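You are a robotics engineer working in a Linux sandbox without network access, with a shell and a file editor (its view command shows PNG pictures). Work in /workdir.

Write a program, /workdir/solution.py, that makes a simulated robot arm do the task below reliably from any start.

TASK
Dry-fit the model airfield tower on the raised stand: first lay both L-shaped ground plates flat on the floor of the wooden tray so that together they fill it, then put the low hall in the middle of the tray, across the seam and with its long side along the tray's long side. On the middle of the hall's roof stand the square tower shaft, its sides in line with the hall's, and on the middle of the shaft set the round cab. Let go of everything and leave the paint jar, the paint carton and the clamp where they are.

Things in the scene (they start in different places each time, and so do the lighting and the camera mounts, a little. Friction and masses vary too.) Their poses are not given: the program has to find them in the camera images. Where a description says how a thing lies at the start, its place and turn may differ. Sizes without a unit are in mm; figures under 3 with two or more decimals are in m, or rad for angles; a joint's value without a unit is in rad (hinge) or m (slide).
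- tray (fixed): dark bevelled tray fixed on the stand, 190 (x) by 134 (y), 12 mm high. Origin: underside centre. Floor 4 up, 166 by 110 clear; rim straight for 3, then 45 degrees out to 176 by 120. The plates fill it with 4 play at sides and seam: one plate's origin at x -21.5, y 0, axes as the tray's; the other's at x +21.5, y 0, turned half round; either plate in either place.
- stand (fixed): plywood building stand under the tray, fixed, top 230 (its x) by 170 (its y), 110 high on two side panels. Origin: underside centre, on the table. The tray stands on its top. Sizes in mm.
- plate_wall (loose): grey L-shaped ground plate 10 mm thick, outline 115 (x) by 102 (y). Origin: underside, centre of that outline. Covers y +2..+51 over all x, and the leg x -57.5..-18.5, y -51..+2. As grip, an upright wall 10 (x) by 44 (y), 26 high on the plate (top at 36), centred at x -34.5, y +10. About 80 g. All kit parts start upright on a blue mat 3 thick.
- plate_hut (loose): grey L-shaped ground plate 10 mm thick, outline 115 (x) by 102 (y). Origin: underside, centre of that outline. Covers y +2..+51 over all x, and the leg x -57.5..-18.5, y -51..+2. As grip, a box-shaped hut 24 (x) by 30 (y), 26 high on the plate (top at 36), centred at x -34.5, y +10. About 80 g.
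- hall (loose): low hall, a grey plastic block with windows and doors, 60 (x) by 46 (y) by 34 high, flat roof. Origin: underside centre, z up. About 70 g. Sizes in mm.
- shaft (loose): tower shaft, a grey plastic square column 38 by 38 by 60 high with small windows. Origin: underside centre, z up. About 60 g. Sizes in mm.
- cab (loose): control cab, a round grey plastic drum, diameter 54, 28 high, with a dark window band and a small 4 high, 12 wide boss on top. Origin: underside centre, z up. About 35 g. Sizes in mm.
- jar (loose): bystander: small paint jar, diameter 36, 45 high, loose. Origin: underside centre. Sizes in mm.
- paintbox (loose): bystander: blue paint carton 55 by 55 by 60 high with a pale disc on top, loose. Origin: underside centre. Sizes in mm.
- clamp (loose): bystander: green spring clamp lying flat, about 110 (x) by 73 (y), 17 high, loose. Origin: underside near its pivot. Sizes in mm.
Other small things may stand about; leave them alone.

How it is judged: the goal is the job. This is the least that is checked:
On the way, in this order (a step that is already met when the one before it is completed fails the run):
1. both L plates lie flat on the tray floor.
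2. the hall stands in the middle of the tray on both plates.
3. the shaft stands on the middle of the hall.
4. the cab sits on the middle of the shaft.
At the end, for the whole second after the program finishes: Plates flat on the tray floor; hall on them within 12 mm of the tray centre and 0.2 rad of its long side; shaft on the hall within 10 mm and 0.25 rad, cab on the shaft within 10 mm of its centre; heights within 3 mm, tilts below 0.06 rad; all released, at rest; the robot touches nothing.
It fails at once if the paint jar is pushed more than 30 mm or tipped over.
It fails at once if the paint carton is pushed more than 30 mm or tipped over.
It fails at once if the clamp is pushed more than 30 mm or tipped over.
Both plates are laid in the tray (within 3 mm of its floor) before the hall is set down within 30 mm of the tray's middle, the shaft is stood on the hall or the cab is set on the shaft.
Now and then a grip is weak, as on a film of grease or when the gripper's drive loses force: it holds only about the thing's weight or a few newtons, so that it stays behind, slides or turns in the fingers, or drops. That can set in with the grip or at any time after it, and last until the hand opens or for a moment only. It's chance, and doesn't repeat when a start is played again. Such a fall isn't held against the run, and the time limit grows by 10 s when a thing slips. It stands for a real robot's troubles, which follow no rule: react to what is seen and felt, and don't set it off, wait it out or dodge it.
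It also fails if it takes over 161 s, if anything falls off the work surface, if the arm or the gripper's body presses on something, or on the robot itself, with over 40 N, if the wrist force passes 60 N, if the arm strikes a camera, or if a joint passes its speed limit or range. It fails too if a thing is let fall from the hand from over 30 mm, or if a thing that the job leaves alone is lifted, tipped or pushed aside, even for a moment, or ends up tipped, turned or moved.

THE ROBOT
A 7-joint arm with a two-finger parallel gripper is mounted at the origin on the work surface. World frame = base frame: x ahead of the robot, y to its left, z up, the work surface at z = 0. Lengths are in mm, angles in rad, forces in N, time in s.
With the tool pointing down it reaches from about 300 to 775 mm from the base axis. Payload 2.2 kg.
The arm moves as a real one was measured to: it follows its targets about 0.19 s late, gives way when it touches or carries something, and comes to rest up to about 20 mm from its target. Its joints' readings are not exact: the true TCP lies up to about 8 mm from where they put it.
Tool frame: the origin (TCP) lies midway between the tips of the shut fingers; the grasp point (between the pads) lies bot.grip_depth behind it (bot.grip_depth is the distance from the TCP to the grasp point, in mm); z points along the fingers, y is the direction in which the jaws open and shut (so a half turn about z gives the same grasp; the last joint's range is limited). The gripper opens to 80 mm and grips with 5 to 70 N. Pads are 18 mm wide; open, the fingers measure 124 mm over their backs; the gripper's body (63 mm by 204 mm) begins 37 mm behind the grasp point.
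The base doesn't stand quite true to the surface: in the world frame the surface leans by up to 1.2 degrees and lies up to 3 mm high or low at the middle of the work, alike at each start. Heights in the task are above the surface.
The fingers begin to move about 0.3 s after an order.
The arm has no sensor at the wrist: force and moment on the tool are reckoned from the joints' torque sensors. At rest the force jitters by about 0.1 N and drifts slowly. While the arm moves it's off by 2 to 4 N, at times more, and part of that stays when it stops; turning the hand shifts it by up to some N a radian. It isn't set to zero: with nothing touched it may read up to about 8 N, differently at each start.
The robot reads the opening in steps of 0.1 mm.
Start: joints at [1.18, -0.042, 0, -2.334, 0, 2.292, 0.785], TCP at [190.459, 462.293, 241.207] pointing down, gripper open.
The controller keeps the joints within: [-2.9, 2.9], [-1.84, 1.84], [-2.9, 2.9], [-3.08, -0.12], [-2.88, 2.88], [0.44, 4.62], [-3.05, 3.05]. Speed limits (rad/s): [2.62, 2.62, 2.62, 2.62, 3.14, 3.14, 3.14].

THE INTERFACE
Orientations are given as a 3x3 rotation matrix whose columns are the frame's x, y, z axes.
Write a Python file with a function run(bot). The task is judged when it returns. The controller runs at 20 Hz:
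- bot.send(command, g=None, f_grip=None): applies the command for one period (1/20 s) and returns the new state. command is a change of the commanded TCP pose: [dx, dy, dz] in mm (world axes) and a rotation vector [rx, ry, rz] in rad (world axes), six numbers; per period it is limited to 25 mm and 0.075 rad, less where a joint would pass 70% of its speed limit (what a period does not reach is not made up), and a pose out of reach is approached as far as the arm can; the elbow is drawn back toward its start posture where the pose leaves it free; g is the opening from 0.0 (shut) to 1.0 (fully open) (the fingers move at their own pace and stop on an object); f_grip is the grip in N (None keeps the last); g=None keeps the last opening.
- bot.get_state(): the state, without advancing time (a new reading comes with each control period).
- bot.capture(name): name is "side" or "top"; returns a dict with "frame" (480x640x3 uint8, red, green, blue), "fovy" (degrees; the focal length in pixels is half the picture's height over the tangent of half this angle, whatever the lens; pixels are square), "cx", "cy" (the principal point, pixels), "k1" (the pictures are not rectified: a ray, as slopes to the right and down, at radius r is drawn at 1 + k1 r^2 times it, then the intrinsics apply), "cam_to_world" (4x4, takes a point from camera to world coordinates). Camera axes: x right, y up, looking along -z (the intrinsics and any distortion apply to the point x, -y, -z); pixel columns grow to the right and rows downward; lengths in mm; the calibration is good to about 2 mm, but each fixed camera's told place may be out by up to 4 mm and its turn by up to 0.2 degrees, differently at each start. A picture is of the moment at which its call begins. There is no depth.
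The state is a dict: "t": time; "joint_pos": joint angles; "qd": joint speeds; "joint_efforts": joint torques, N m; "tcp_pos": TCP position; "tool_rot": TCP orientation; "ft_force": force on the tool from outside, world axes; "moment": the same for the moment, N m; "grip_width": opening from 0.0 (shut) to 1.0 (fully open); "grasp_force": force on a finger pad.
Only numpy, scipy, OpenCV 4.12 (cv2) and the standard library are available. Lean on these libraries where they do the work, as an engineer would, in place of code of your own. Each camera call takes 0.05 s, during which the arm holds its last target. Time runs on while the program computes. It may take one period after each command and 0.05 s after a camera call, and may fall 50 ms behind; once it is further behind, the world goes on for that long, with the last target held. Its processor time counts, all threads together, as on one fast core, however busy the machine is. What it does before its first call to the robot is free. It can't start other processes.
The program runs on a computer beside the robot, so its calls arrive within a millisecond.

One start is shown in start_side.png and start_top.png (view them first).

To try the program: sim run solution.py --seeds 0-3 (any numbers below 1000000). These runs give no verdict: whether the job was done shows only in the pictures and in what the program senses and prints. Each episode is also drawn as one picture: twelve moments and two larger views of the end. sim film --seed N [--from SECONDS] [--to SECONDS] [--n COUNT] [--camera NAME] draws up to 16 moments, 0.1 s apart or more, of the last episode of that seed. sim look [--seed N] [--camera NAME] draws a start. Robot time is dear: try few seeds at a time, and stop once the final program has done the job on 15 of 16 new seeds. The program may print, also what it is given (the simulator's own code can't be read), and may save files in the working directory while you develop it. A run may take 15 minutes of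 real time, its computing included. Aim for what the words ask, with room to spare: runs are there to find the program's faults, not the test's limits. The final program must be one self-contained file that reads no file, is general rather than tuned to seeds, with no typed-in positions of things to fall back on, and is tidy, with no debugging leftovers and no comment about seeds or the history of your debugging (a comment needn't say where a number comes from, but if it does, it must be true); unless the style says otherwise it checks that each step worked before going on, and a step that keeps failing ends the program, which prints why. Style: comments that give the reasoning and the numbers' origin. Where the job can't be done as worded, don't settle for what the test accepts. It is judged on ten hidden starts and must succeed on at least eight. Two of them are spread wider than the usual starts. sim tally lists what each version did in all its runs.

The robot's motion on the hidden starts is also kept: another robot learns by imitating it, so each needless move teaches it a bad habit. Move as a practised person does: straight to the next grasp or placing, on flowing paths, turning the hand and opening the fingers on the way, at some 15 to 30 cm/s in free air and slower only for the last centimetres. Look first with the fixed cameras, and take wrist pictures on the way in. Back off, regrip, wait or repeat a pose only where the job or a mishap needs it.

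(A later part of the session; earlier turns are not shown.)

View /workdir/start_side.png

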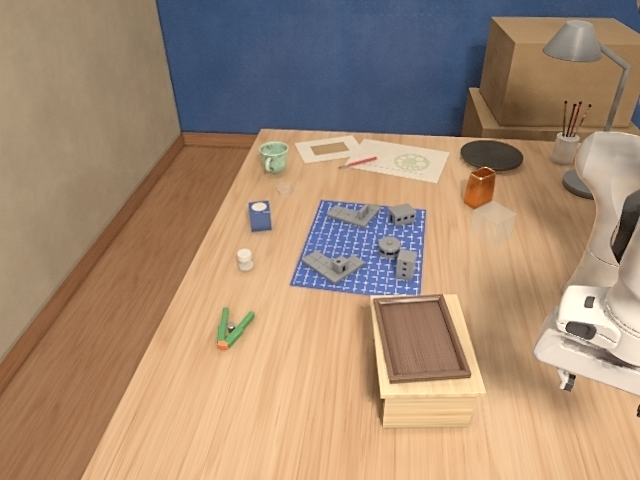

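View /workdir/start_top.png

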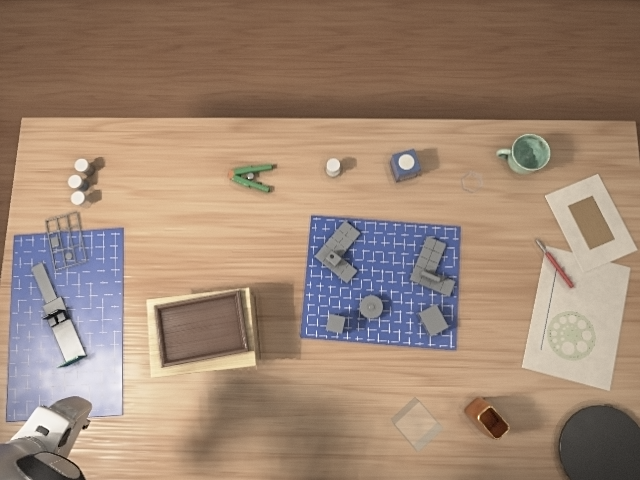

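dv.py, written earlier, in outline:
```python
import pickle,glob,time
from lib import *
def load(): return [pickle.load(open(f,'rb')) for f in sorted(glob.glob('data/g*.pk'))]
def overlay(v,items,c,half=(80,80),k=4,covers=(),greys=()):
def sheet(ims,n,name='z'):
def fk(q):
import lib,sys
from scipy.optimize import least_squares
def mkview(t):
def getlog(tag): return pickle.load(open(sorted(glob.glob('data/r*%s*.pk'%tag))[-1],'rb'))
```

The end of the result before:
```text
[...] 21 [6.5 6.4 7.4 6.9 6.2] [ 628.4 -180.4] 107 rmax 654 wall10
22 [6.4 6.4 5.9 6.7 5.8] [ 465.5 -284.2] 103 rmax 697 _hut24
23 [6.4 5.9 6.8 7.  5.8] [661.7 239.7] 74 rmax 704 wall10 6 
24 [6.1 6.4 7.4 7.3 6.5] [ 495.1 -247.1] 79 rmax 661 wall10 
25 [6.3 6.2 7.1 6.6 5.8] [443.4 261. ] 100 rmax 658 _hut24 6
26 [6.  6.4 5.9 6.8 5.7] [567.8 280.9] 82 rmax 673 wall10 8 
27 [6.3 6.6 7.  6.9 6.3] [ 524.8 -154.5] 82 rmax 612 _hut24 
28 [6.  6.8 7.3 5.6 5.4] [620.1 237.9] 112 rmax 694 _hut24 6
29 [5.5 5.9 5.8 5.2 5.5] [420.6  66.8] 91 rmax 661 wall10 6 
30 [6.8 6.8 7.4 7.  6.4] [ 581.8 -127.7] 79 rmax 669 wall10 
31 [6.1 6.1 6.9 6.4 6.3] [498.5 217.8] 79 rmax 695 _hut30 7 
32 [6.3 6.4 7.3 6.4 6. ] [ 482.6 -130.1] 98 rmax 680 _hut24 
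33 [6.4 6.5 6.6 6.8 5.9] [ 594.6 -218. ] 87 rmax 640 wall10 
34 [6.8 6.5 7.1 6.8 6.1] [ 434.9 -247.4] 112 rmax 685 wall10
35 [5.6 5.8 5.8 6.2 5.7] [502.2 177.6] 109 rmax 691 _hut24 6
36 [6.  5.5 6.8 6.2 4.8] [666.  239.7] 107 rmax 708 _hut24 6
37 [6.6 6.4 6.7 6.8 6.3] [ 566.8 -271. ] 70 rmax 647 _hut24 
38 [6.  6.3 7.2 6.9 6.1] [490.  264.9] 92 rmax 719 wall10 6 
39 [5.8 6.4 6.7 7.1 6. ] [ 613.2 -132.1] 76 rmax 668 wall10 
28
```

```bash
cd /workdir && sim run dev.py --seeds 22,28,29,32 | grep -v " down \| gripped "
```

```text
seed 22: ran (44.15 s, 1.0 s of it while the program computed)
  peaks (forces smoothed over 0.04 s; joint_speed as a share of its limit): {'wrist_N': 10.83, 'joint_speed': 0.39}
  printed:
    6.8 sight plate_hut 0.39 [ 2.7 -2.8  0.   0.   0.  -0.1]
    8.2 sight plate_hut 0.37 [-1.  -0.9  0.   0.   0.  -0.3]
    11.9 check plate_hut 0.60 0.66 [0.4 2.9] off [-1.1  1.7] -0.88
    15.8 sight plate_wall 0.37 [-4.1 -2.4  0.   0.   0.   1.7]
    17.4 sight plate_wall 0.39 [-1.5  1.1 -0.   0.   0.   0.8]
    21.1 check plate_wall 0.49 0.95 [1.9 3.2] off [ 3.6 -2.7] 0.30
    24.3 sight hall 0.44 [-3.5  0.9 -0.  -0.   0.   0.1]
    25.2 sight hall 0.32 [ 0.  -1.4  0.   0.   0.   0.1]
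    29.5 check hall 0.36 1.00 [0.3 5. ] off [ 3.9 -1.5] 0.29
    33.1 sight shaft 0.46 [-2.4 -0.   0.   0.  -0.  -0.3]
    34.1 sight shaft 0.43 [ 0.  -0.3  0.   0.  -0.  -0. ]
    37.5 check shaft 0.50 0.67 [0.7 2.7] off [2.  2.5] -1.52
    40.4 sight cab 0.44 [-1.8  3.2 -0.   0.   0.   0. ]
    41.4 sight cab 0.42 [ 0.5 -1.2  0.   0.   0.   0. ]
    42.6 check cab 0.47 0.91 [1.2 0.5] off [ 2.4 -1.4] 1.09
    The tower is built.
    log 19146_999
seed 28: ran (43.18 s, 1.33 s of it while the program computed)
  peaks (forces smoothed over 0.04 s; joint_speed as a share of its limit): {'wrist_N': 12.22, 'joint_speed': 0.5}
  printed:
    plate_hut: the grip went weak
    9.9 sight plate_hut 0.73 [-0.9  0.2  0.  -0.   0.   0.3]
    11.3 sight plate_hut 0.67 [ 0.8 -0.6  0.  -0.  -0.  -0.3]
    14.7 check plate_hut 0.65 0.96 [0.6 1.9] off [-0.6  2.5] -0.40
    17.9 sight plate_wall 0.66 [-1.2  0.7  0.   0.   0.1  0.3]
    19.4 sight plate_wall 0.52 [ 0.9 -3.   0.  -0.  -0.   1.2]
    22.7 check plate_wall 0.55 0.96 [0.5 3.6] off [-0.2 -4.1] -0.83
    25.9 sight hall 0.51 [-0.2 -2.6  0.  -0.   0.   0.2]
    26.8 sight hall 0.36 [ 0.2  0.3  0.  -0.   0.   0.1]
    30.2 check hall 0.35 1.00 [-0.7  0.2] off [ 0.6 -1. ] -1.79
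    32.9 sight shaft 0.47 [ 0.1 -1.3  0.   0.   0.   0.1]
    33.9 sight shaft 0.44 [ 0.3 -2.6  0.  -0.   0.  -0.2]
    37.0 check shaft 0.51 0.89 [-0.4  2.1] off [-0.5 -0.7] -1.29
    39.4 sight cab 0.53 [-1.8  1.8 -0.  -0.   0.   0. ]
    40.4 sight cab 0.49 [ 0.7 -1.5  0.  -0.   0.   0. ]
    41.7 check cab 0.56 0.90 [0.5 0.3] off [ 1.5 -0.5] 0.93
    The tower is built.
    log 19151_274
seed 29: ran (45.27 s, 1.22 s of it while the program computed)
  peaks (forces smoothed over 0.04 s; joint_speed as a share of its limit): {'wrist_N': 13.02, 'joint_speed': 0.36}
  printed:
    8.0 sight plate_wall 0.61 [-2.  -6.   0.   0.  -0.  -0.4]
    9.7 sight plate_wall 0.62 [-0.8  2.2  0.  -0.   0.  -0.2]
    13.4 check plate_wall 0.69 0.97 [0.1 1.3] off [-3.3  0.8] -0.19
    16.8 sight plate_hut 0.59 [-4.3 -7.   0.   0.1  0.  -0.7]
    18.8 sight plate_hut 0.50 [-0.6  4.5 -0.   0.   0.   0.4]
    23.0 check plate_hut 0.61 0.97 [1.3 0.8] off [ 5.3 -3.8] 0.19
    25.9 sight hall 0.48 [-2.3 -3.2  0.   0.   0.  -0.1]
    26.9 sight hall 0.41 [-0.1  3.1 -0.  -0.   0.  -0. ]
    29.9 check hall 0.45 1.00 [0.5 0.3] off [ 2.9 -2.3] -0.78
    32.2 sight shaft 0.50 [-1.8 -1.8  0.   0.   0.  -0.3]
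    33.2 sight shaft 0.42 [-0.2  0.7 -0.   0.   0.  -0.1]
    36.4 check shaft 0.44 1.00 [0.5 1.6] off [ 2.2 -1.9] -1.00
    cab: the grip went weak
    38.8 check shaft 0.44 1.00 [-0.2  0.1] off [ 2.3 -1.8] -1.25
    41.4 sight cab 0.45 [-0.8 -5.1  0.   0.   0.   0. ]
    42.5 sight cab 0.39 [-0.3 -0.1  0.   0.   0.   0. ]
    43.8 check cab 0.51 1.00 [0.2 0. ] off [2.  1.7] 0.53
    The tower is built.
    log 19171_292
seed 32: ran (54.61 s, 3.46 s of it while the program computed)
  peaks (forces smoothed over 0.04 s; joint_speed as a share of its limit): {'wrist_N': 13.46, 'joint_speed': 0.41}
  printed:
    6.4 sight plate_hut 0.59 [ 3.2 -4.4  0.   0.   0.1  0.2]
    8.1 sight plate_hut 0.66 [-2.9 -0.4  0.  -0.   0.  -0.3]
    10.9 check plate_hut 0.70 1.00 [ 1.3 -6.2] off [6.3 0.8] -0.34
    plate_wall: the grip went weak
    13.3 check plate_hut 0.70 1.00 [ 0. -0.] off [6.3 0.8] -0.35
    16.1 sight plate_wall 0.51 [ 0.4 -8.5  0.   0.   0.  -0.1]
    17.4 sight plate_wall 0.45 [-1.   3.  -0.  -0.  -0.   0.3]
    19.0 sight plate_wall 0.45 [-0.1  0.5  0.  -0.  -0.   0.1]
    plate_wall: it stopped short of the tray's floor
    21.1 fits [(0.5, 124, 1), (0.49, 114, 1), (0.49, 114, 1), (0.0, 0, 1)]
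    21.1 loose 0.50 0.51 7.21
    21.1 found plate_wall 0.50 [ 485.7 -149.7  124. ] [-0. -0. 10.]
    21.1 built ['plate_hut']
    24.4 check plate_hut 0.43 0.95 [ 0.3 -0.2] off [4.9 1.3] -0.76
    25.9 sight plate_wall 0.47 [ 2.9 -6.4  0.  -0.  -0.  -0.7]
    27.1 sight plate_wall 0.41 [-1.4  3.8 -0.  -0.  -0.   0.4]
    28.5 sight plate_wall 0.43 [ 0.8  1.1 -0.  -0.  -0.  -0.5]
    plate_wall: it stopped short of the tray's floor
    30.6 fits [(0.52, 114, 1), (0.52, 114, 1), (0.0, 0, 1)]
    30.6 loose 0.52 0.55 3.57
    30.6 found plate_wall 0.52 [ 484.8 -149.   114. ] [-0.  0. 10.]
    30.6 built ['plate_hut', 'plate_wall']
    34.4 check plate_wall 0.57 1.00 [-0.1  0.2] off [3.6 0.8] -0.46
    36.9 sight hall 0.42 [-0.3  1.2 -0.   0.   0.   0.2]
    37.9 sight hall 0.21 [ 0.5 -3.2  0.   0.   0.   0.1]
    41.3 check hall 0.42 1.00 [0.1 2.5] off [ 2.6 -1.3] -0.43
    44.1 sight shaft 0.50 [ 0.  -1.5  0.   0.  -0.  -0.1]
    45.1 sight shaft 0.45 [-0.1  0.3  0.   0.  -0.   0. ]
    48.3 check shaft 0.28 1.00 [0.1 4.9] off [3.  5.2] -0.80
    50.8 sight cab 0.47 [ 0.2 -2.3  0.   0.  -0.   0. ]
    51.8 sight cab 0.47 [-0.8  0.1 -0.  -0.  -0.  -0. ]
    53.1 check cab 0.44 0.98 [1.2 0.3] off [ 3.  -0.2] 0.37
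    The tower is built.
    log 19203_198
seed 22 drawn, picture: /workdir/pics/film_61_22.png
seed 28 drawn, picture: /workdir/pics/film_61_28.png
seed 29 drawn, picture: /workdir/pics/film_61_29.png
seed 32 drawn, picture: /workdir/pics/film_61_32.png
4 run
```

```bash
cd /workdir && python3 - <<'E'
from dv import *
np.set_printoptions(precision=1)
L=getlog('19203_198')
for t,n in L['notes']:
    if n[0] in('down','gripped'): print('%.1f'%t,*n)
F=[f for f in L['fits'] if f[0]<20 or 24<f[0]<29 or 36<f[0]<49]
sheet([fitpic(f) for f in F][:25],5)
E
```

View /workdir/pics/z.png

```text
4.2 gripped plate_hut 23.686956521739134 34.7506320476532 [-0.6  1.2  1.8 -0.   0.  -0. ]
8.1 down plate_hut [ 3.4  0.4 -7.1 -0.2 -0.5  0.4]
11.4 gripped plate_wall 9.704347826086957 34.94309484958649 [-0.5 -0.8  2.3 -0.  -0.   0. ]
12.4 down plate_wall [-0.3  0.2 -1.4 -0.2  0.1  0.2]
13.8 gripped plate_wall 9.704347826086957 34.99292314052582 [-0.1  0.2  1.  -0.   0.   0. ]
17.4 down plate_wall [ 1.7 -0.9  8.6 -0.  -0.3  0.2]
19.0 down plate_wall [-0.1  0.4  8.5  0.3 -0.1 -0. ]
24.9 gripped plate_wall 10.121739130434781 34.59118411902211 [-1.1  0.5  1.8 -0.   0.  -0. ]
27.1 down plate_wall [ 0.4 -0.5  9.6  0.   0.  -0.2]
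28.5 down plate_wall [-0.7  0.5  7.8  0.   0.   0. ]
34.8 gripped hall 45.60000000000001 34.79039490222931 [-0.4  0.8  1.6  0.   0.  -0. ]
37.9 down hall [ 0.8  0.3  0.3 -0.1  0.1  0.1]
41.7 gripped shaft 37.66956521739131 34.8112678527832 [ 1.  -1.3  2.1 -0.   0.   0. ]
45.1 down shaft [ 2.2  0.3 -0.1 -0.1  0.  -0.1]
48.7 gripped cab 53.11304347826087 34.92361821932718 [ 1.  -0.9  2.2  0.   0.   0. ]
51.8 down cab [ 2.6 -0.1  0.2 -0.2 -0.  -0.2]
```

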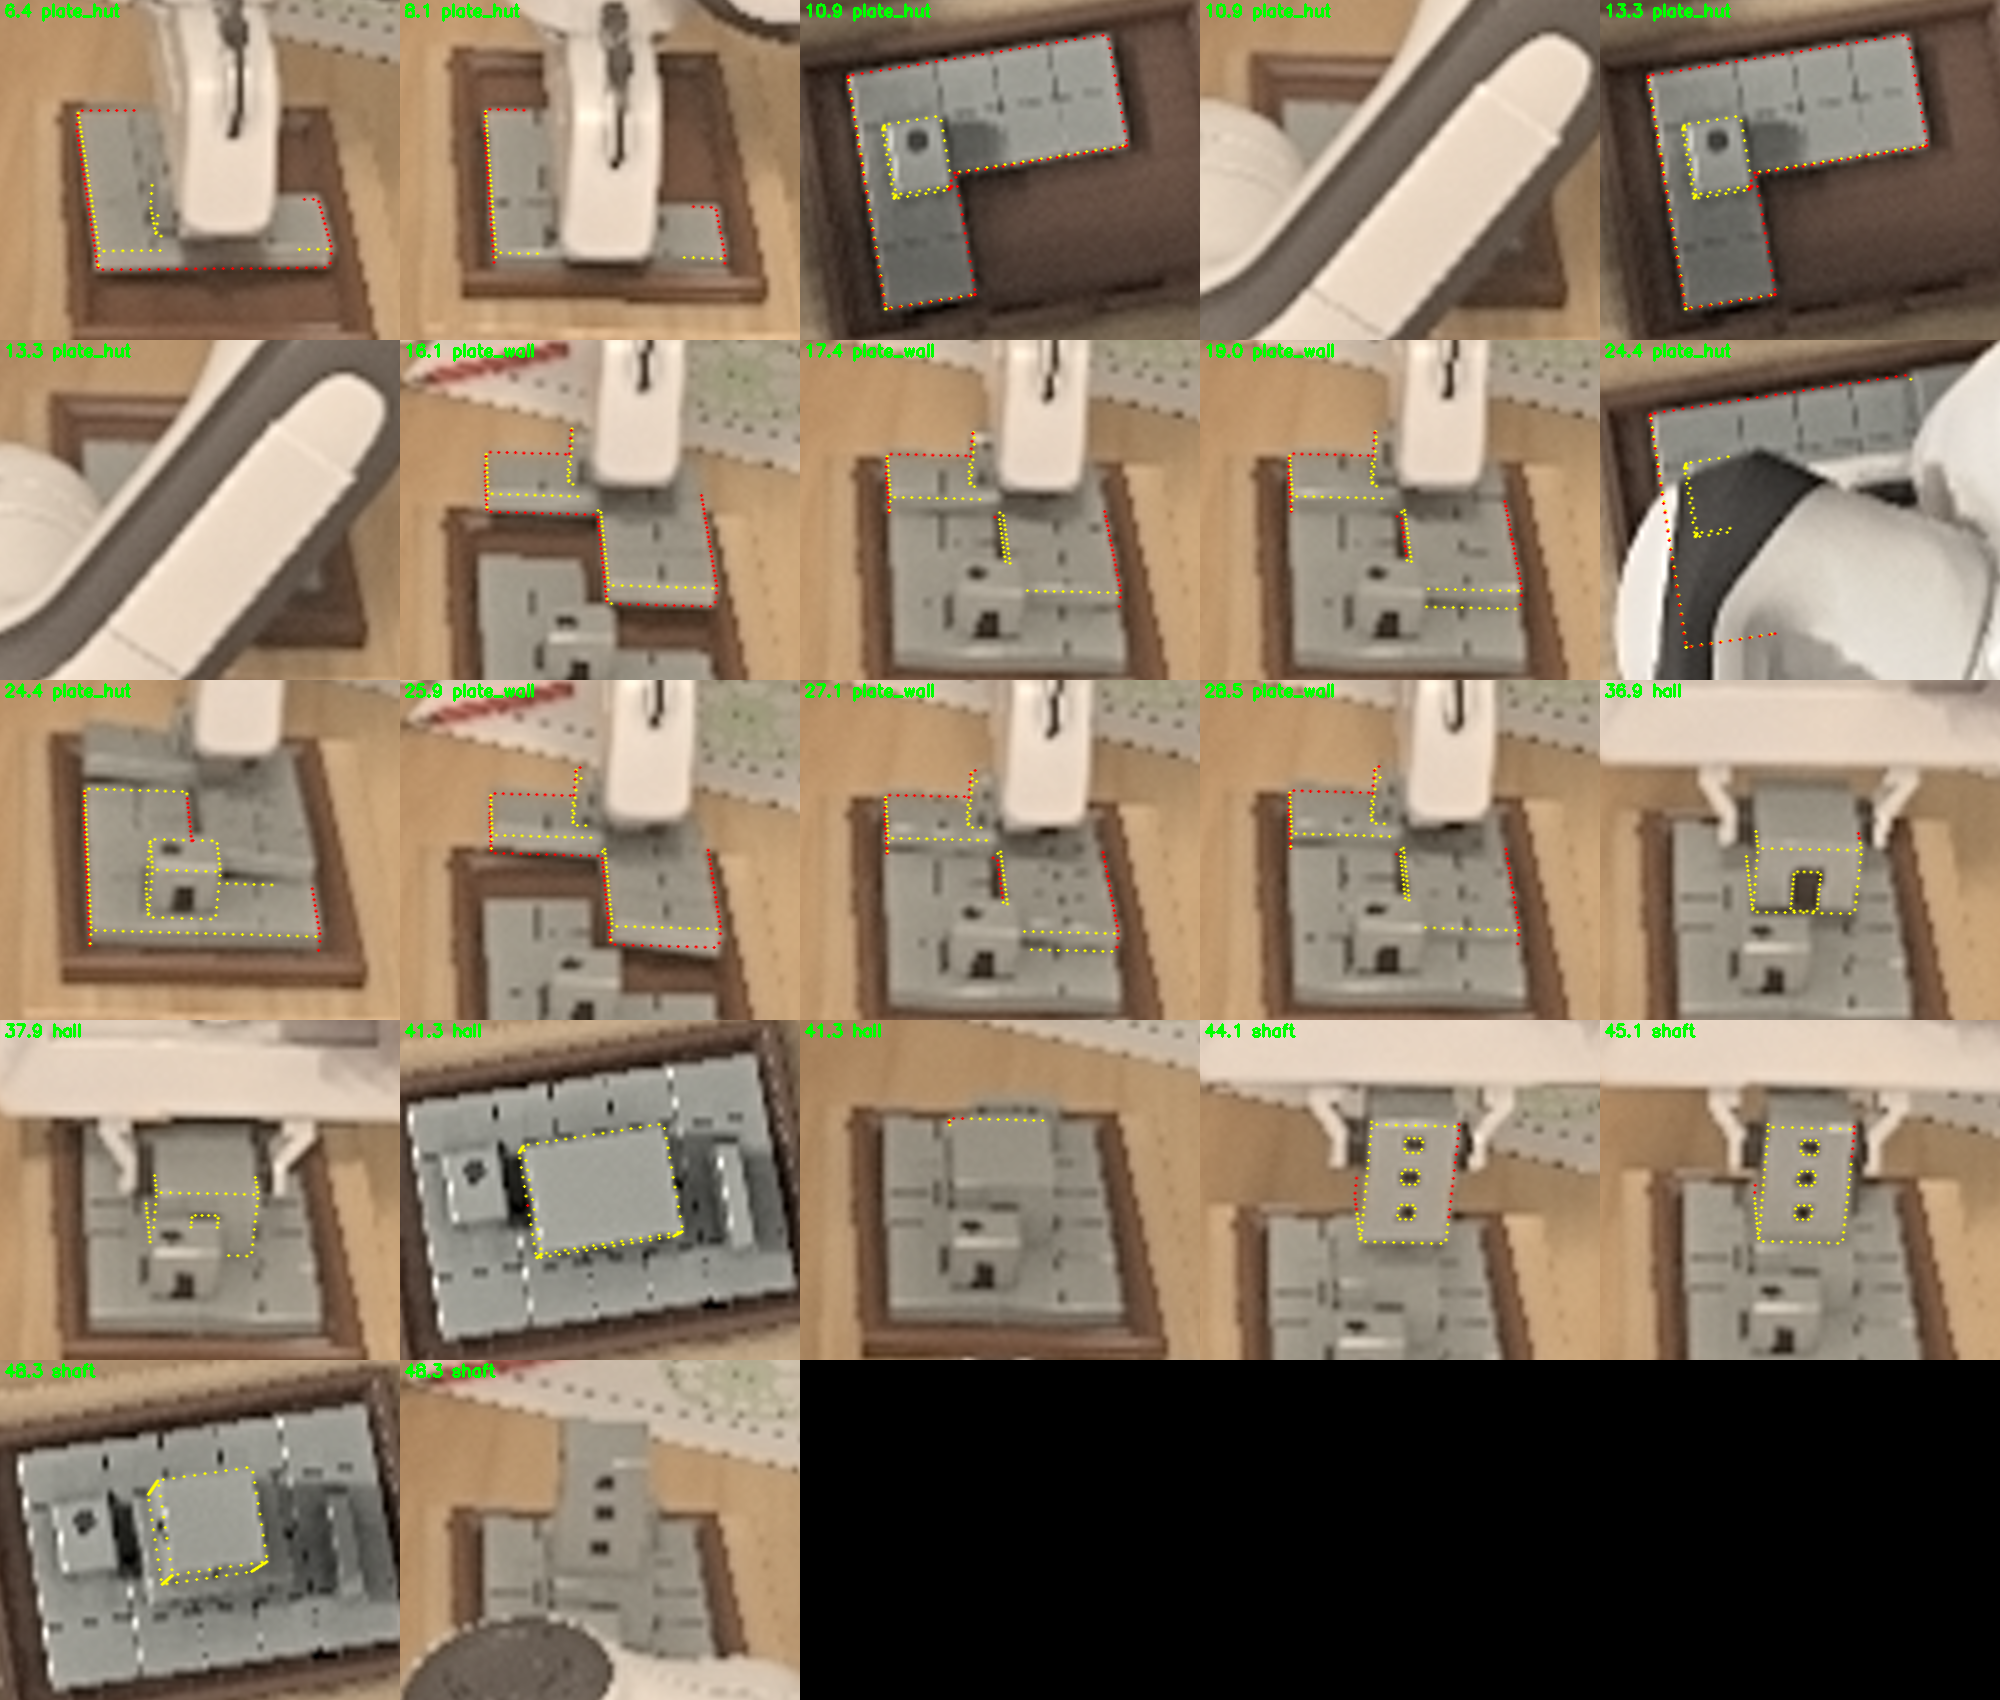

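```bash
cd /workdir && cat q.py; python3 q.py 19203_198 6.1 9.2; sim film --seed 32 --from 7.2 --to 9.4 --n 12 --camera side
```

```text
from dv import *
np.set_printoptions(precision=1)
for l in getlog(sys.argv[1])['ticks']:
    if float(sys.argv[2])<l['t']<float(sys.argv[3]): print('%.2f'%l['t'],l['due'][:3],difference(l['hand'],hand_pose(l['due']))*[1,1,1,57,57,57],l['trim'][:3],l['ft_force'],l['soft'],'%.1f %.1f'%(l['grip_width']*80,l['grasp_force']))
6.11 [497.1 -15.7 174.3] [ 2.5 -1.  -5.  -0.1 -0.2  0.2] [ 2.3  0.6 -6.6] [1.7 0.4 2. ] False 23.7 34.7
6.16 [494.8 -27.5 174.8] [ 2.5 -0.9 -5.2 -0.1 -0.1  0.3] [ 2.3  0.6 -6.6] [1.3 0.2 1.9] False 23.7 34.7
6.21 [492.7 -38.4 175.1] [ 2.5 -0.8 -5.1 -0.1 -0.1  0.5] [ 2.3  0.6 -6.6] [1.2 1.2 2.2] False 23.7 34.7
6.26 [490.8 -48.  175. ] [ 2.5 -0.5 -4.9 -0.  -0.1  0.8] [ 2.3  0.6 -6.6] [ 1.3 -0.8  2.1] False 23.7 34.7
6.31 [489.2 -56.  174.5] [ 2.4 -0.2 -4.5  0.  -0.   1. ] [ 2.3  0.6 -6.6] [-1.5  1.3  3.2] False 23.7 34.7
6.36 [488.  -62.2 173.7] [ 2.3  0.1 -4.   0.   0.   1.2] [ 2.1  0.6 -6.3] [0.4 0.9 2.2] False 23.7 34.7
6.41 [487.1 -66.4 172.4] [ 2.1  0.4 -3.3  0.   0.1  1.3] [ 2.   0.6 -6.1] [0.9 1.2 2.6] False 23.7 34.7
6.51 [486.4 -70.4 169.2] [ 1.   0.5 -1.9  0.1  0.1  1. ] [ 1.8  0.6 -5.9] [-0.6  1.1  3.6] False 23.7 34.7
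6.56 [486.2 -70.9 167.5] [ 0.2  0.7 -1.3  0.1  0.1  0.7] [ 1.8  0.5 -5.8] [-0.6  1.4  3.6] False 23.7 34.7
6.61 [486.2 -70.9 165.9] [-0.4  1.  -1.   0.   0.1  0.4] [ 1.8  0.5 -5.7] [-0.4  0.8  3.3] False 23.7 34.7
6.66 [486.1 -70.8 164.4] [-0.8  1.3 -1.   0.   0.1  0.1] [ 1.8  0.4 -5.6] [ 0.3 -0.   3.8] False 23.7 34.7
6.71 [485.9 -70.5 163. ] [-1.1  1.4 -1.2  0.   0.1 -0.1] [ 1.8  0.4 -5.6] [ 0.6 -0.6  4.1] False 23.7 20.8
6.76 [485.6 -70.  161.6] [-1.1  1.5 -1.7 -0.   0.1 -0.1] [ 1.9  0.3 -5.5] [ 0.2 -0.8  3.1] False 23.8 16.3
6.81 [485.2 -69.4 160.3] [-1.1  1.4 -2.1 -0.   0.1 -0. ] [ 2.   0.2 -5.4] [ 1.  -0.4  3.5] False 23.8 15.9
6.86 [484.8 -68.8 159. ] [-0.9  1.3 -2.4 -0.1  0.1  0.1] [ 2.   0.1 -5.3] [ 0.9 -0.2  3.5] False 23.8 15.8
6.91 [484.4 -68.1 157.6] [-0.6  1.1 -2.6 -0.1  0.1  0.2] [ 2.1  0.  -5.1] [0.7 0.  4. ] False 23.8 15.8
6.96 [484.  -67.5 156.2] [-0.4  1.  -2.6 -0.1  0.1  0.2] [ 2.1 -0.  -5. ] [-0.2 -0.7  3.8] False 23.8 15.8
7.01 [483.7 -67.1 154.8] [-0.1  0.8 -2.4 -0.1  0.1  0.3] [ 2.2 -0.1 -4.8] [-0.9  0.3  3.7] False 23.8 15.8
7.06 [483.5 -66.7 153.5] [ 0.2  0.5 -2.  -0.1  0.1  0.3] [ 2.2 -0.1 -4.7] [-0.3  0.9  3.1] False 23.8 15.8
7.11 [483.4 -66.6 152.2] [ 0.5  0.3 -1.6 -0.1  0.1  0.3] [ 2.2 -0.2 -4.6] [-0.4  0.3  3.2] False 23.8 15.8
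7.16 [483.3 -66.5 151. ] [ 0.7  0.1 -1.1 -0.1  0.   0.3] [ 2.1 -0.2 -4.5] [-0.6 -0.3  2.3] False 23.8 15.8
7.21 [483.3 -66.5 149.8] [ 0.8 -0.1 -0.6 -0.1  0.   0.3] [ 2.1 -0.2 -4.4] [-0.5  0.2  2.6] False 23.8 15.8
7.26 [483.3 -66.5 148.7] [ 0.9 -0.2 -0.2 -0.1  0.   0.3] [ 2.  -0.2 -4.4] [-0.5 -0.5  3.1] False 23.8 15.8
7.31 [483.3 -66.5 147.4] [ 0.8 -0.2 -0.  -0.1  0.   0.3] [ 2.  -0.2 -4.4] [-0.5 -0.6  3.5] False 23.8 15.8
7.36 [483.3 -66.5 146.1] [ 0.6 -0.2 -0.1 -0.1  0.   0.3] [ 1.9 -0.2 -4.4] [-0.6 -0.3  3. ] False 23.8 15.8
7.41 [483.3 -66.5 144.6] [ 0.4 -0.1 -0.3 -0.1  0.   0.3] [ 1.9 -0.2 -4.4] [-0.8 -0.3  3.5] False 23.8 15.8
7.46 [483.3 -66.5 143.1] [ 0.1 -0.  -0.6 -0.1  0.   0.3] [ 1.9 -0.2 -4.4] [-1.3 -0.1  3.8] True 23.8 15.8
7.51 [483.3 -66.5 141.5] [-0.   0.  -1.  -0.2  0.   0.3] [ 1.9 -0.2 -4.4] [-0.9 -0.2  3.9] True 23.8 15.8
7.56 [483.3 -66.5 139.9] [-0.   0.1 -1.2 -0.2  0.   0.3] [ 1.9 -0.2 -4.4] [-1.4 -0.3  3.4] True 23.8 15.8
7.61 [483.3 -66.5 138.3] [ 0.1  0.1 -1.3 -0.2  0.   0.4] [ 1.9 -0.2 -4.4] [-1.2 -0.2  4.8] True 23.8 15.8
7.66 [483.3 -66.5 136.7] [ 0.6  0.1 -0.8 -0.2 -0.1  0.4] [ 1.9 -0.2 -4.4] [-1.2 -0.2  4.9] True 23.8 15.8
7.71 [483.3 -66.5 135.1] [ 1.   0.2 -0.1 -0.3 -0.2  0.4] [ 1.9 -0.2 -4.4] [-1.  -0.1  5.1] True 23.8 15.8
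7.76 [483.3 -66.5 133.4] [ 1.3  0.2  0.8 -0.3 -0.2  0.4] [ 1.9 -0.2 -4.4] [-0.8  0.4  5.5] True 23.8 15.8
7.81 [483.3 -66.5 131.8] [ 1.5  0.2  1.7 -0.3 -0.2  0.4] [ 1.9 -0.2 -4.4] [-0.3  0.5  5.4] True 23.8 15.8
7.86 [483.3 -66.5 130.2] [ 1.6  0.2  2.3 -0.3 -0.3  0.4] [ 1.9 -0.2 -4.4] [-0.5  0.7  5.3] True 23.8 15.8
7.91 [483.3 -66.5 128.6] [ 1.7  0.3  2.7 -0.3 -0.3  0.4] [ 1.9 -0.2 -4.4] [-1.1  0.6  5.2] True 23.8 15.8
7.96 [483.3 -66.5 127.1] [ 1.8  0.3  2.9 -0.3 -0.3  0.4] [ 1.9 -0.2 -4.4] [-4.7  4.1 24.3] True 23.8 26.7
8.01 [483.3 -66.5 125.6] [ 2.7  0.5  4.5 -0.3 -0.5  0.4] [ 1.9 -0.2 -4.4] [-1.9  0.5 10.5] True 23.8 16.3
8.06 [483.3 -66.5 124.4] [ 2.7  0.5  5.7 -0.2 -0.5  0.4] [ 1.9 -0.2 -4.4] [-2.2  0.6 11. ] True 23.8 16.1
8.11 [483.3 -66.5 123.3] [ 2.8  0.5  6.8 -0.2 -0.5  0.4] [ 1.9 -0.2 -4.4] [-2.3  0.4 11.7] True 23.8 16.1
8.21 [486.2 -66.  130.1] [ 0.2  0.  -0.   0.1 -0.  -0. ] [ 1.9 -0.2 -4.4] [-2.3  0.9 13.4] True 23.8 16.0
8.26 [486.2 -66.  130.1] [ 0.3  0.1  0.   0.1 -0.1 -0. ] [ 1.9 -0.2 -4.4] [-2.1  0.4 11.4] True 23.8 15.3
8.31 [486.2 -66.  130.1] [ 0.5  0.1  0.2  0.1 -0.1 -0. ] [ 1.9 -0.2 -4.4] [-1.4 -0.4  5.9] True 23.8 14.6
8.36 [486.2 -66.  130.1] [ 0.5  0.1  0.2  0.1 -0.1 -0. ] [ 1.9 -0.2 -4.4] [-1.4 -0.3  6. ] True 23.8 15.6
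8.41 [486.2 -66.  130.1] [ 0.5  0.1  0.2  0.1 -0.1 -0. ] [ 1.9 -0.2 -4.4] [-1.2 -0.5  6. ] True 23.8 15.8
8.46 [486.2 -66.  130.1] [ 0.5  0.1  0.2  0.1 -0.1 -0. ] [ 1.9 -0.2 -4.4] [-1.7 -0.4  6.6] True 23.8 15.9
8.51 [486.2 -66.  130.1] [ 0.6  0.4  0.2  0.1 -0.1  0. ] [ 1.9 -0.2 -4.4] [-1.3  0.5  6.7] True 26.0 1.9
8.56 [486.2 -66.  130.1] [ 0.7  1.1  0.2  0.2 -0.1  0.1] [ 1.9 -0.2 -4.4] [-0.5  1.2  6.5] True 29.9 2.0
8.61 [486.2 -66.  130.1] [ 0.8  1.9  0.3  0.2 -0.1  0.2] [ 1.8 -0.2 -4.4] [-0.8  0.9  6.3] False 34.5 2.0
8.66 [486.2 -66.  130.1] [ 0.9  2.5  0.3  0.2 -0.2  0.2] [ 1.8 -0.3 -4.4] [-0.2  0.3  5.4] False 39.4 1.9
8.71 [486.2 -66.  130.2] [ 1.   2.8  0.3  0.2 -0.2  0.3] [ 1.7 -0.5 -4.4] [ 0.2 -0.   4.7] False 44.3 1.5
8.76 [486.2 -66.  130.6] [ 1.   2.6  0.   0.2 -0.2  0.3] [ 1.7 -0.7 -4.4] [ 0.1 -0.2  3. ] False 47.9 0.1
8.81 [486.2 -66.  131.6] [ 1.   1.8 -0.6  0.1 -0.2  0.2] [ 1.6 -0.8 -4.4] [-0.4  0.1  2.1] False 49.1 0.0
8.86 [486.2 -66.  133.5] [ 1.5  0.7 -1.4 -0.  -0.3  0.1] [ 1.6 -0.8 -4.4] [-0.1 -0.1  1.5] False 49.6 0.0
8.91 [486.2 -66.  136.8] [ 2.3 -0.3 -2.  -0.1 -0.5  0. ] [ 1.6 -0.8 -4.4] [-0.8 -0.8  1. ] False 49.7 0.0
8.96 [486.2 -65.9 141.3] [ 3.1 -0.9 -2.2 -0.1 -0.5 -0.1] [ 1.6 -0.8 -4.4] [-1.2  0.8  0.7] False 49.8 0.0
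9.01 [486.6 -65.4 146.9] [ 3.9 -1.  -1.8 -0.1 -0.5 -0.2] [ 1.6 -0.8 -4.4] [-0.5 -0.7  0.4] False 49.8 0.0
9.06 [487.4 -64.2 153.2] [ 4.8 -0.6 -0.4  0.  -0.5 -0.4] [ 1.6 -0.8 -4.4] [-1.  -1.2  1.6] False 49.8 0.0
9.11 [489.1 -61.8 159.4] [ 5.6  0.1  1.6  0.1 -0.5 -0.6] [ 1.6 -0.8 -4.4] [-0.8 -1.3  1.2] False 49.8 0.0
9.16 [491.9 -57.9 165. ] [ 6.2  0.8  3.9  0.2 -0.7 -0.8] [ 1.6 -0.8 -4.4] [-0.4 -2.2  1.3] False 49.8 0.0
picture: /workdir/pics/part_2_32.png
```

```bash
cd /workdir && cat > td.py <<'E'
from dv import *
np.set_printoptions(precision=1,linewidth=250)
for f in sorted(glob.glob('data/r*.pk'))[-7:]:
    L=pickle.load(open(f,'rb')); T=L['ticks']; ts=np.array([k['t'] for k in T]); print(f)
    for t,n in L['notes']:
        if n[0]=='down':
            i=np.searchsorted(ts,t-1e-3); z=T[i]['hand'][2,3]; goal=T[i]['due']
            seg=T[i-30:i+1]; h=np.array([k['hand'][2,3]-z for k in seg]); e=np.array([k['hand'][:2,3]-goal[:2] for k in seg])
            at=lambda H:e[np.argmax(h<H)]
            j=i+np.argmax([k['grasp_force']<5 for k in T[i:i+30]])
            print('  %10s'%n[1],'10:',at(10),'5:',at(5),'1:',at(1),'end',e[-1],'release',T[j]['hand'][:2,3]-goal[:2],'high %.1f'%n[2][2],'F',T[i]['ft_force']-T[i-20]['ft_force'])
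E
python3 td.py
```

```text
data/r18621_27.pk
  plate_wall 10: [-0.1 -1.2] 5: [ 0.3 -1.1] 1: [ 0.6 -0.9] end [ 1.4 -0.6] release [ 1.7 -0.6] high 0.9 F [-3.2 -1.9 11.2]
   plate_hut 10: [-0.6 -0.1] 5: [-0.4 -0.1] 1: [-0.2 -0.3] end [ 1.4 -0.1] release [2.4 0.2] high -3.0 F [-0.5 -0.3 11.1]
        hall 10: [-0.3 -0.7] 5: [-0.2 -1.3] 1: [-0.2 -1.4] end [ 2.3 -0.3] release [ 4.2 -0.5] high 0.0 F [-2.8 -1.5  2.3]
       shaft 10: [-1.2 -1.7] 5: [-0.7 -0.7] 1: [ 0.1 -1.6] end [ 2.3 -0.9] release [ 3.4 -0.7] high -0.2 F [-3.5 -1.  10.3]
         cab 10: [  13.1 -122.4] 5: [  13.1 -122.4] 1: [  13.1 -122.4] end [ 2.3 -0.2] release [3. 0.] high -0.1 F [-2.5 -0.7  7.5]
data/r18624_37.pk
   plate_hut 10: [1.3 0.4] 5: [0.3 0.3] 1: [ 0.4 -0.1] end [ 1.9 -0.5] release [ 2.7 -0.6] high -0.2 F [-1.3  1.2  8.4]
  plate_wall 10: [1.9 0.6] 5: [0.5 0.3] 1: [ 0.5 -0.2] end [ 2.6 -1. ] release [ 4.1 -1.6] high -0.3 F [-3.8  1.9  7.8]
        hall 10: [ 0.7 -1.1] 5: [-0.1 -0.3] 1: [-0.3  0.9] end [2.1 0.3] release [3.6 0.1] high 0.8 F [-2.9  1.3  7.3]
       shaft 10: [-1.1  1.7] 5: [-1.   0.3] 1: [-0.5  0.5] end [1.8 0.2] release [ 2.8 -0.4] high 0.5 F [-3.7  0.4  9.4]
         cab 10: [ -0.8 123.3] 5: [ -0.8 123.3] 1: [ -0.8 123.3] end [ 1.9 -0.9] release [ 3.  -1.3] high 0.9 F [-0.6 -0.1  7.2]
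data/r18625_313.pk
  plate_wall 10: [-0.6 -1.7] 5: [ 0.4 -0.5] 1: [ 0.7 -0.2] end [1.3 0.2] release [2.5 0.9] high 1.0 F [-2.3 -0.5  8.6]
   plate_hut 10: [-0.  -1.4] 5: [ 0.1 -1.3] 1: [ 0.1 -1.3] end [ 1.5 -0.6] release [3.1 0. ] high 0.6 F [-2.2 -0.3  6.5]
        hall 10: [ 0.7 -1.1] 5: [ 1.1 -0.2] 1: [0.7 0. ] end [ 0.6 -0.3] release [1.  0.2] high -0.0 F [-1.3 -1.4  2.8]
        hall 10: [-0.5 -1.4] 5: [-0.5 -0.8] 1: [-0.4  0.1] end [0.7 0.6] release [1.8 1. ] high 2.4 F [-2.6 -0.6  7.6]
       shaft 10: [-0.9 -0.8] 5: [-2.1 -0.6] 1: [-2.  -0.7] end [ 0.  -0.8] release [ 1.  -0.7] high 1.4 F [-0.5 -1.5  7.4]
         cab 10: [ -62.9 -126.9] 5: [ -62.9 -126.9] 1: [ -62.9 -126.9] end [0.7 0.1] release [1.5 0.1] high 1.9 F [-2.8  1.2  7.5]
data/r19146_999.pk
   plate_hut 10: [0.9 0. ] 5: [-0.1  0.5] 1: [ 0.2 -0.3] end [ 1.7 -0.5] release [ 2.2 -0.5] high -0.4 F [-4.   2.5  8.8]
  plate_wall 10: [-0.9  0.1] 5: [-0.3 -0. ] 1: [-0.2  0.2] end [ 1.5 -0.3] release [ 2.6 -0.4] high 0.0 F [-3.8  0.1  8.7]
        hall 10: [-1.4  0.9] 5: [-1.2  1.1] 1: [-1.1  1.3] end [0.3 0.5] release [1.3 0.2] high 0.7 F [-1.4  2.   7.3]
       shaft 10: [-1.5  1.3] 5: [-1.3  0.9] 1: [-0.7  0.8] end [0.6 0.4] release [ 1.6 -0.1] high -0.1 F [-3.2  3.6  9.4]
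         cab 10: [  5.7 133.7] 5: [  5.7 133.7] 1: [  5.7 133.7] end [ 0.8 -0.3] release [ 1.7 -0.6] high 0.7 F [-2.6 -0.1  7.9]
data/r19151_274.pk
   plate_hut 10: [-0.3  1.2] 5: [-0.3  1.2] 1: [1.  0.7] end [0.9 0.3] release [0.9 0.3] high -1.7 F [ 1.6 -0.8 -1.3]
   plate_hut 10: [-1.4 -0.1] 5: [-0.7 -0.7] 1: [-0.5 -0.8] end [0.7 0.1] release [2.2 1.1] high 1.1 F [-1.2 -0.9  5.2]
  plate_wall 10: [ 0.1 -0.5] 5: [ 0.4 -0.5] 1: [0.9 0.1] end [2.3 0.8] release [3.2 0.9] high -0.4 F [-4.1  0.2  9.7]
        hall 10: [-0.2 -0.3] 5: [-0.2  0.3] 1: [-0.2  0. ] end [1.1 0.3] release [2.2 0.7] high 1.2 F [-1.5 -1.   6.7]
       shaft 10: [ -49.  -126.1] 5: [-1.9 -0.3] 1: [-1.8 -0.3] end [-0.  -0.2] release [ 0.9 -0. ] high 1.6 F [-3.3  0.4  7.1]
         cab 10: [ -57.7 -117. ] 5: [ -57.7 -117. ] 1: [ -57.7 -117. ] end [0.3 0.3] release [1.2 0.6] high 1.2 F [-1.1 -2.4  6.6]
data/r19171_292.pk
  plate_wall 10: [-0.6 -0.1] 5: [-0.4 -0.2] 1: [-0.1 -0.6] end [ 1.3 -0.2] release [ 1.7 -0.2] high -1.4 F [-3.6 -1.9 11.6]
   plate_hut 10: [ 0.1 -0.3] 5: [ 0.7 -0.2] 1: [ 1.2 -0.1] end [3. 0.] release [3.9 0. ] high -0.7 F [-2.6  1.4 10.2]
        hall 10: [ 0.3 -1.5] 5: [ 0.3 -1. ] 1: [ 0.6 -0.6] end [ 1.8 -0.5] release [ 2.6 -0.6] high -0.3 F [-1.9  0.1  7.5]
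       shaft 10: [   7.5 -124. ] 5: [-0.1  0.9] 1: [-0.3 -0.1] end [ 1.5 -0.2] release [ 2.  -0.1] high 0.1 F [-2.3 -0.5 11. ]
         cab 10: [1.  0.7] 5: [1.  0.7] 1: [ 0.  -0.3] end [ 0.  -0.1] release [ 0.  -0.1] high -1.6 F [1.2 0.  0. ]
         cab 10: [  -5.6 -109.1] 5: [  -5.6 -109.1] 1: [  -5.6 -109.1] end [ 2.5 -0.9] release [ 3.4 -0.9] high 0.2 F [-2.6 -0.7  9.1]
data/r19203_198.pk
   plate_hut 10: [-0.   0.1] 5: [1.  0.2] 1: [1.8 0.3] end [2.8 0.5] release [3.4 0.9] high -7.1 F [-1.9  0.1  8.5]
  plate_wall 10: [ 0.3 -1.6] 5: [ 0.3 -1.6] 1: [0.1 0.1] end [-0.2  0.2] release [-0.2  0.2] high -1.4 F [ 0.6  0.7 -1.5]
  plate_wall 10: [-0.  -0.6] 5: [-0.5 -0.3] 1: [ 0.7 -0.5] end [ 1.6 -0.9] release [ 1.6 -0.9] high 8.6 F [-3.1 -2.8  6.6]
  plate_wall 10: [0.7 2. ] 5: [0.7 2. ] 1: [0.7 2. ] end [-0.2  0.3] release [0.9 0.2] high 8.5 F [ 1.1  0.4 12.4]
  plate_wall 10: [ 0.7 -0.4] 5: [-0.9  0.2] 1: [ 0.  -0.4] end [ 0.3 -0.5] release [ 0.3 -0.5] high 9.6 F [-1.9  1.   9.2]
  plate_wall 10: [-1.2  3.7] 5: [-1.2  3.7] 1: [-1.   0.3] end [-0.7  0.5] release [-0.1  0.6] high 7.8 F [-0.5 -0.1  6.9]
        hall 10: [-1.4 -0.2] 5: [-0.9  0.3] 1: [-0.3  0.7] end [0.9 0.3] release [1.8 0.1] high 0.3 F [-0.1  1.2  9.5]
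       shaft 10: [ -3.2 126.6] 5: [ -3.2 126.6] 1: [0.7 0.4] end [2.2 0.3] release [3.  0.1] high -0.1 F [-1.5  0.1 10.5]
         cab 10: [  5.4 105. ] 5: [  5.4 105. ] 1: [  5.4 105. ] end [ 2.6 -0.1] release [ 3.2 -0.3] high 0.2 F [-2.4  0.1 10.6]
```

```bash
cd /workdir && cat > dis.py_ <<'E'
from dv import *
np.set_printoptions(precision=1,linewidth=250)
for f in sorted(glob.glob('data/r*.pk'))[5:]:
    L=pickle.load(open(f,'rb')); F=L['fits']; ts={t for t,n in L.get('notes',[]) if n[0]=='check'}; out=[];seen=set()
    for a,b in zip(F,F[1:]):
        if a[0]==b[0] and a[0] in ts and a[2][1] is not b[2][1] and not np.allclose(a[2][1],b[2][1]) and a[1] not in seen:
            n,T=a[1],a[3]; seen.add(n); c=[(ALL[x],y) for x,y in a[4]]; g=[(ALL[x],y) for x,y in a[5]]; vs=[mkview(a[2]),mkview(b[2])]
            r=[]
            for v in vs:
                r.append(difference(settle([v],n,T,5,.03,c,g)[0],a[6])[:2] if Edges(v,n,T,0,c,g).count>60 else np.full(2,np.nan))
            out.append('%s top%s side%s'%(n[-4:],*r))
    if out: print(f[6:-3],'y%.0f'%T[1,3],*out)
E
python3 dis.py_
```

```text
16913_43 y-249 wall top[-1.3  6.5] side[0.3 8.4] _hut top[1.4 2.3] side[1.1 1.7] hall top[ 0.2 -1.9] side[ 1.  -4.3] haft top[1.1 3.3] side[0.8 4.6] cab top[nan nan] side[1.2 2.7]
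16916_324 y290 wall top[-1.   1.8] side[ 0.7 -0.1] _hut top[-0.6  1.1] side[0.7 0.6] hall top[-0.3  0.8] side[ 0.3 -0.2] haft top[-0.1  0.8] side[ 1.  -0.1] cab top[nan nan] side[0.8 0.6]
17284_925 y-299 wall top[0.3 0.8] side[0.5 0. ] _hut top[0.8 0.8] side[0.9 1.4]
17715_264 y192 wall top[0.2 1.3] side[0.5 0.4] _hut top[-0.1  0.4] side[-0.  -0.3] hall top[0.  0.8] side[-0.1  0.3] haft top[-0.2  2.5] side[-0.3  1.1]
18316_264 y189 _hut top[0.6 0.5] side[ 0.8 -0.2] wall top[-0.   0.5] side[0.5 0. ] hall top[0.9 1.9] side[0.5 1.1] haft top[0.4 0.9] side[ 0.2 -0.3]
18531_264 y190 _hut top[0.9 3. ] side[1.1 2.1] wall top[-0.   0.8] side[0.3 0.5] hall top[1.4 0.8] side[0.8 0.4] haft top[1.4 1.6] side[0.4 0.4]
18621_27 y154 wall top[-0.   3.4] side[0.3 2. ] _hut top[0.3 1.1] side[0.9 0.7] hall top[1.4 3.7] side[0.9 0.2] haft top[0.3 2.7] side[0.2 0.7]
18624_37 y-276 _hut top[ 0.8 -0. ] side[ 1.1 -1.9] wall top[ 1.  -1.3] side[1.3 0.4] hall top[1.  6.6] side[1.3 8.5] haft top[0.4 0.2] side[0.5 0.4]
18625_313 y283 wall top[1.7 1.4] side[1.1 0.3] _hut top[2.2 0.9] side[1.1 0.1] hall top[-0.1  0.8] side[0.3 0.5] haft top[ 1.4 -0. ] side[ 1.  -0.3]
19146_999 y-277 _hut top[0.5 2.9] side[0.  2.1] wall top[2.  3.2] side[1.  3.1] hall top[0.2 5. ] side[0.1 5.1] haft top[0.4 2.7] side[1.3 2.7]
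19151_274 y238 _hut top[0.3 2.2] side[1.3 0.3] wall top[0.7 3.6] side[-1.4  2.4] hall top[-0.7  0.3] side[-0.8  0.1] haft top[0.2 3.2] side[-0.3  1.4]
19171_292 y72 wall top[-0.   1.5] side[ 0.2 -0.2] _hut top[1.2 0.9] side[1.4 0.1] hall top[0.4 0.2] side[0.4 0.2] haft top[0.8 2.1] side[0.4 0.4]
19203_198 y-122 _hut top[ 1.3 -6.2] side[nan nan] wall top[-0.1  0.2] side[nan nan] hall top[-0.1  2.7] side[nan nan] haft top[0.2 4.9] side[nan nan]
```

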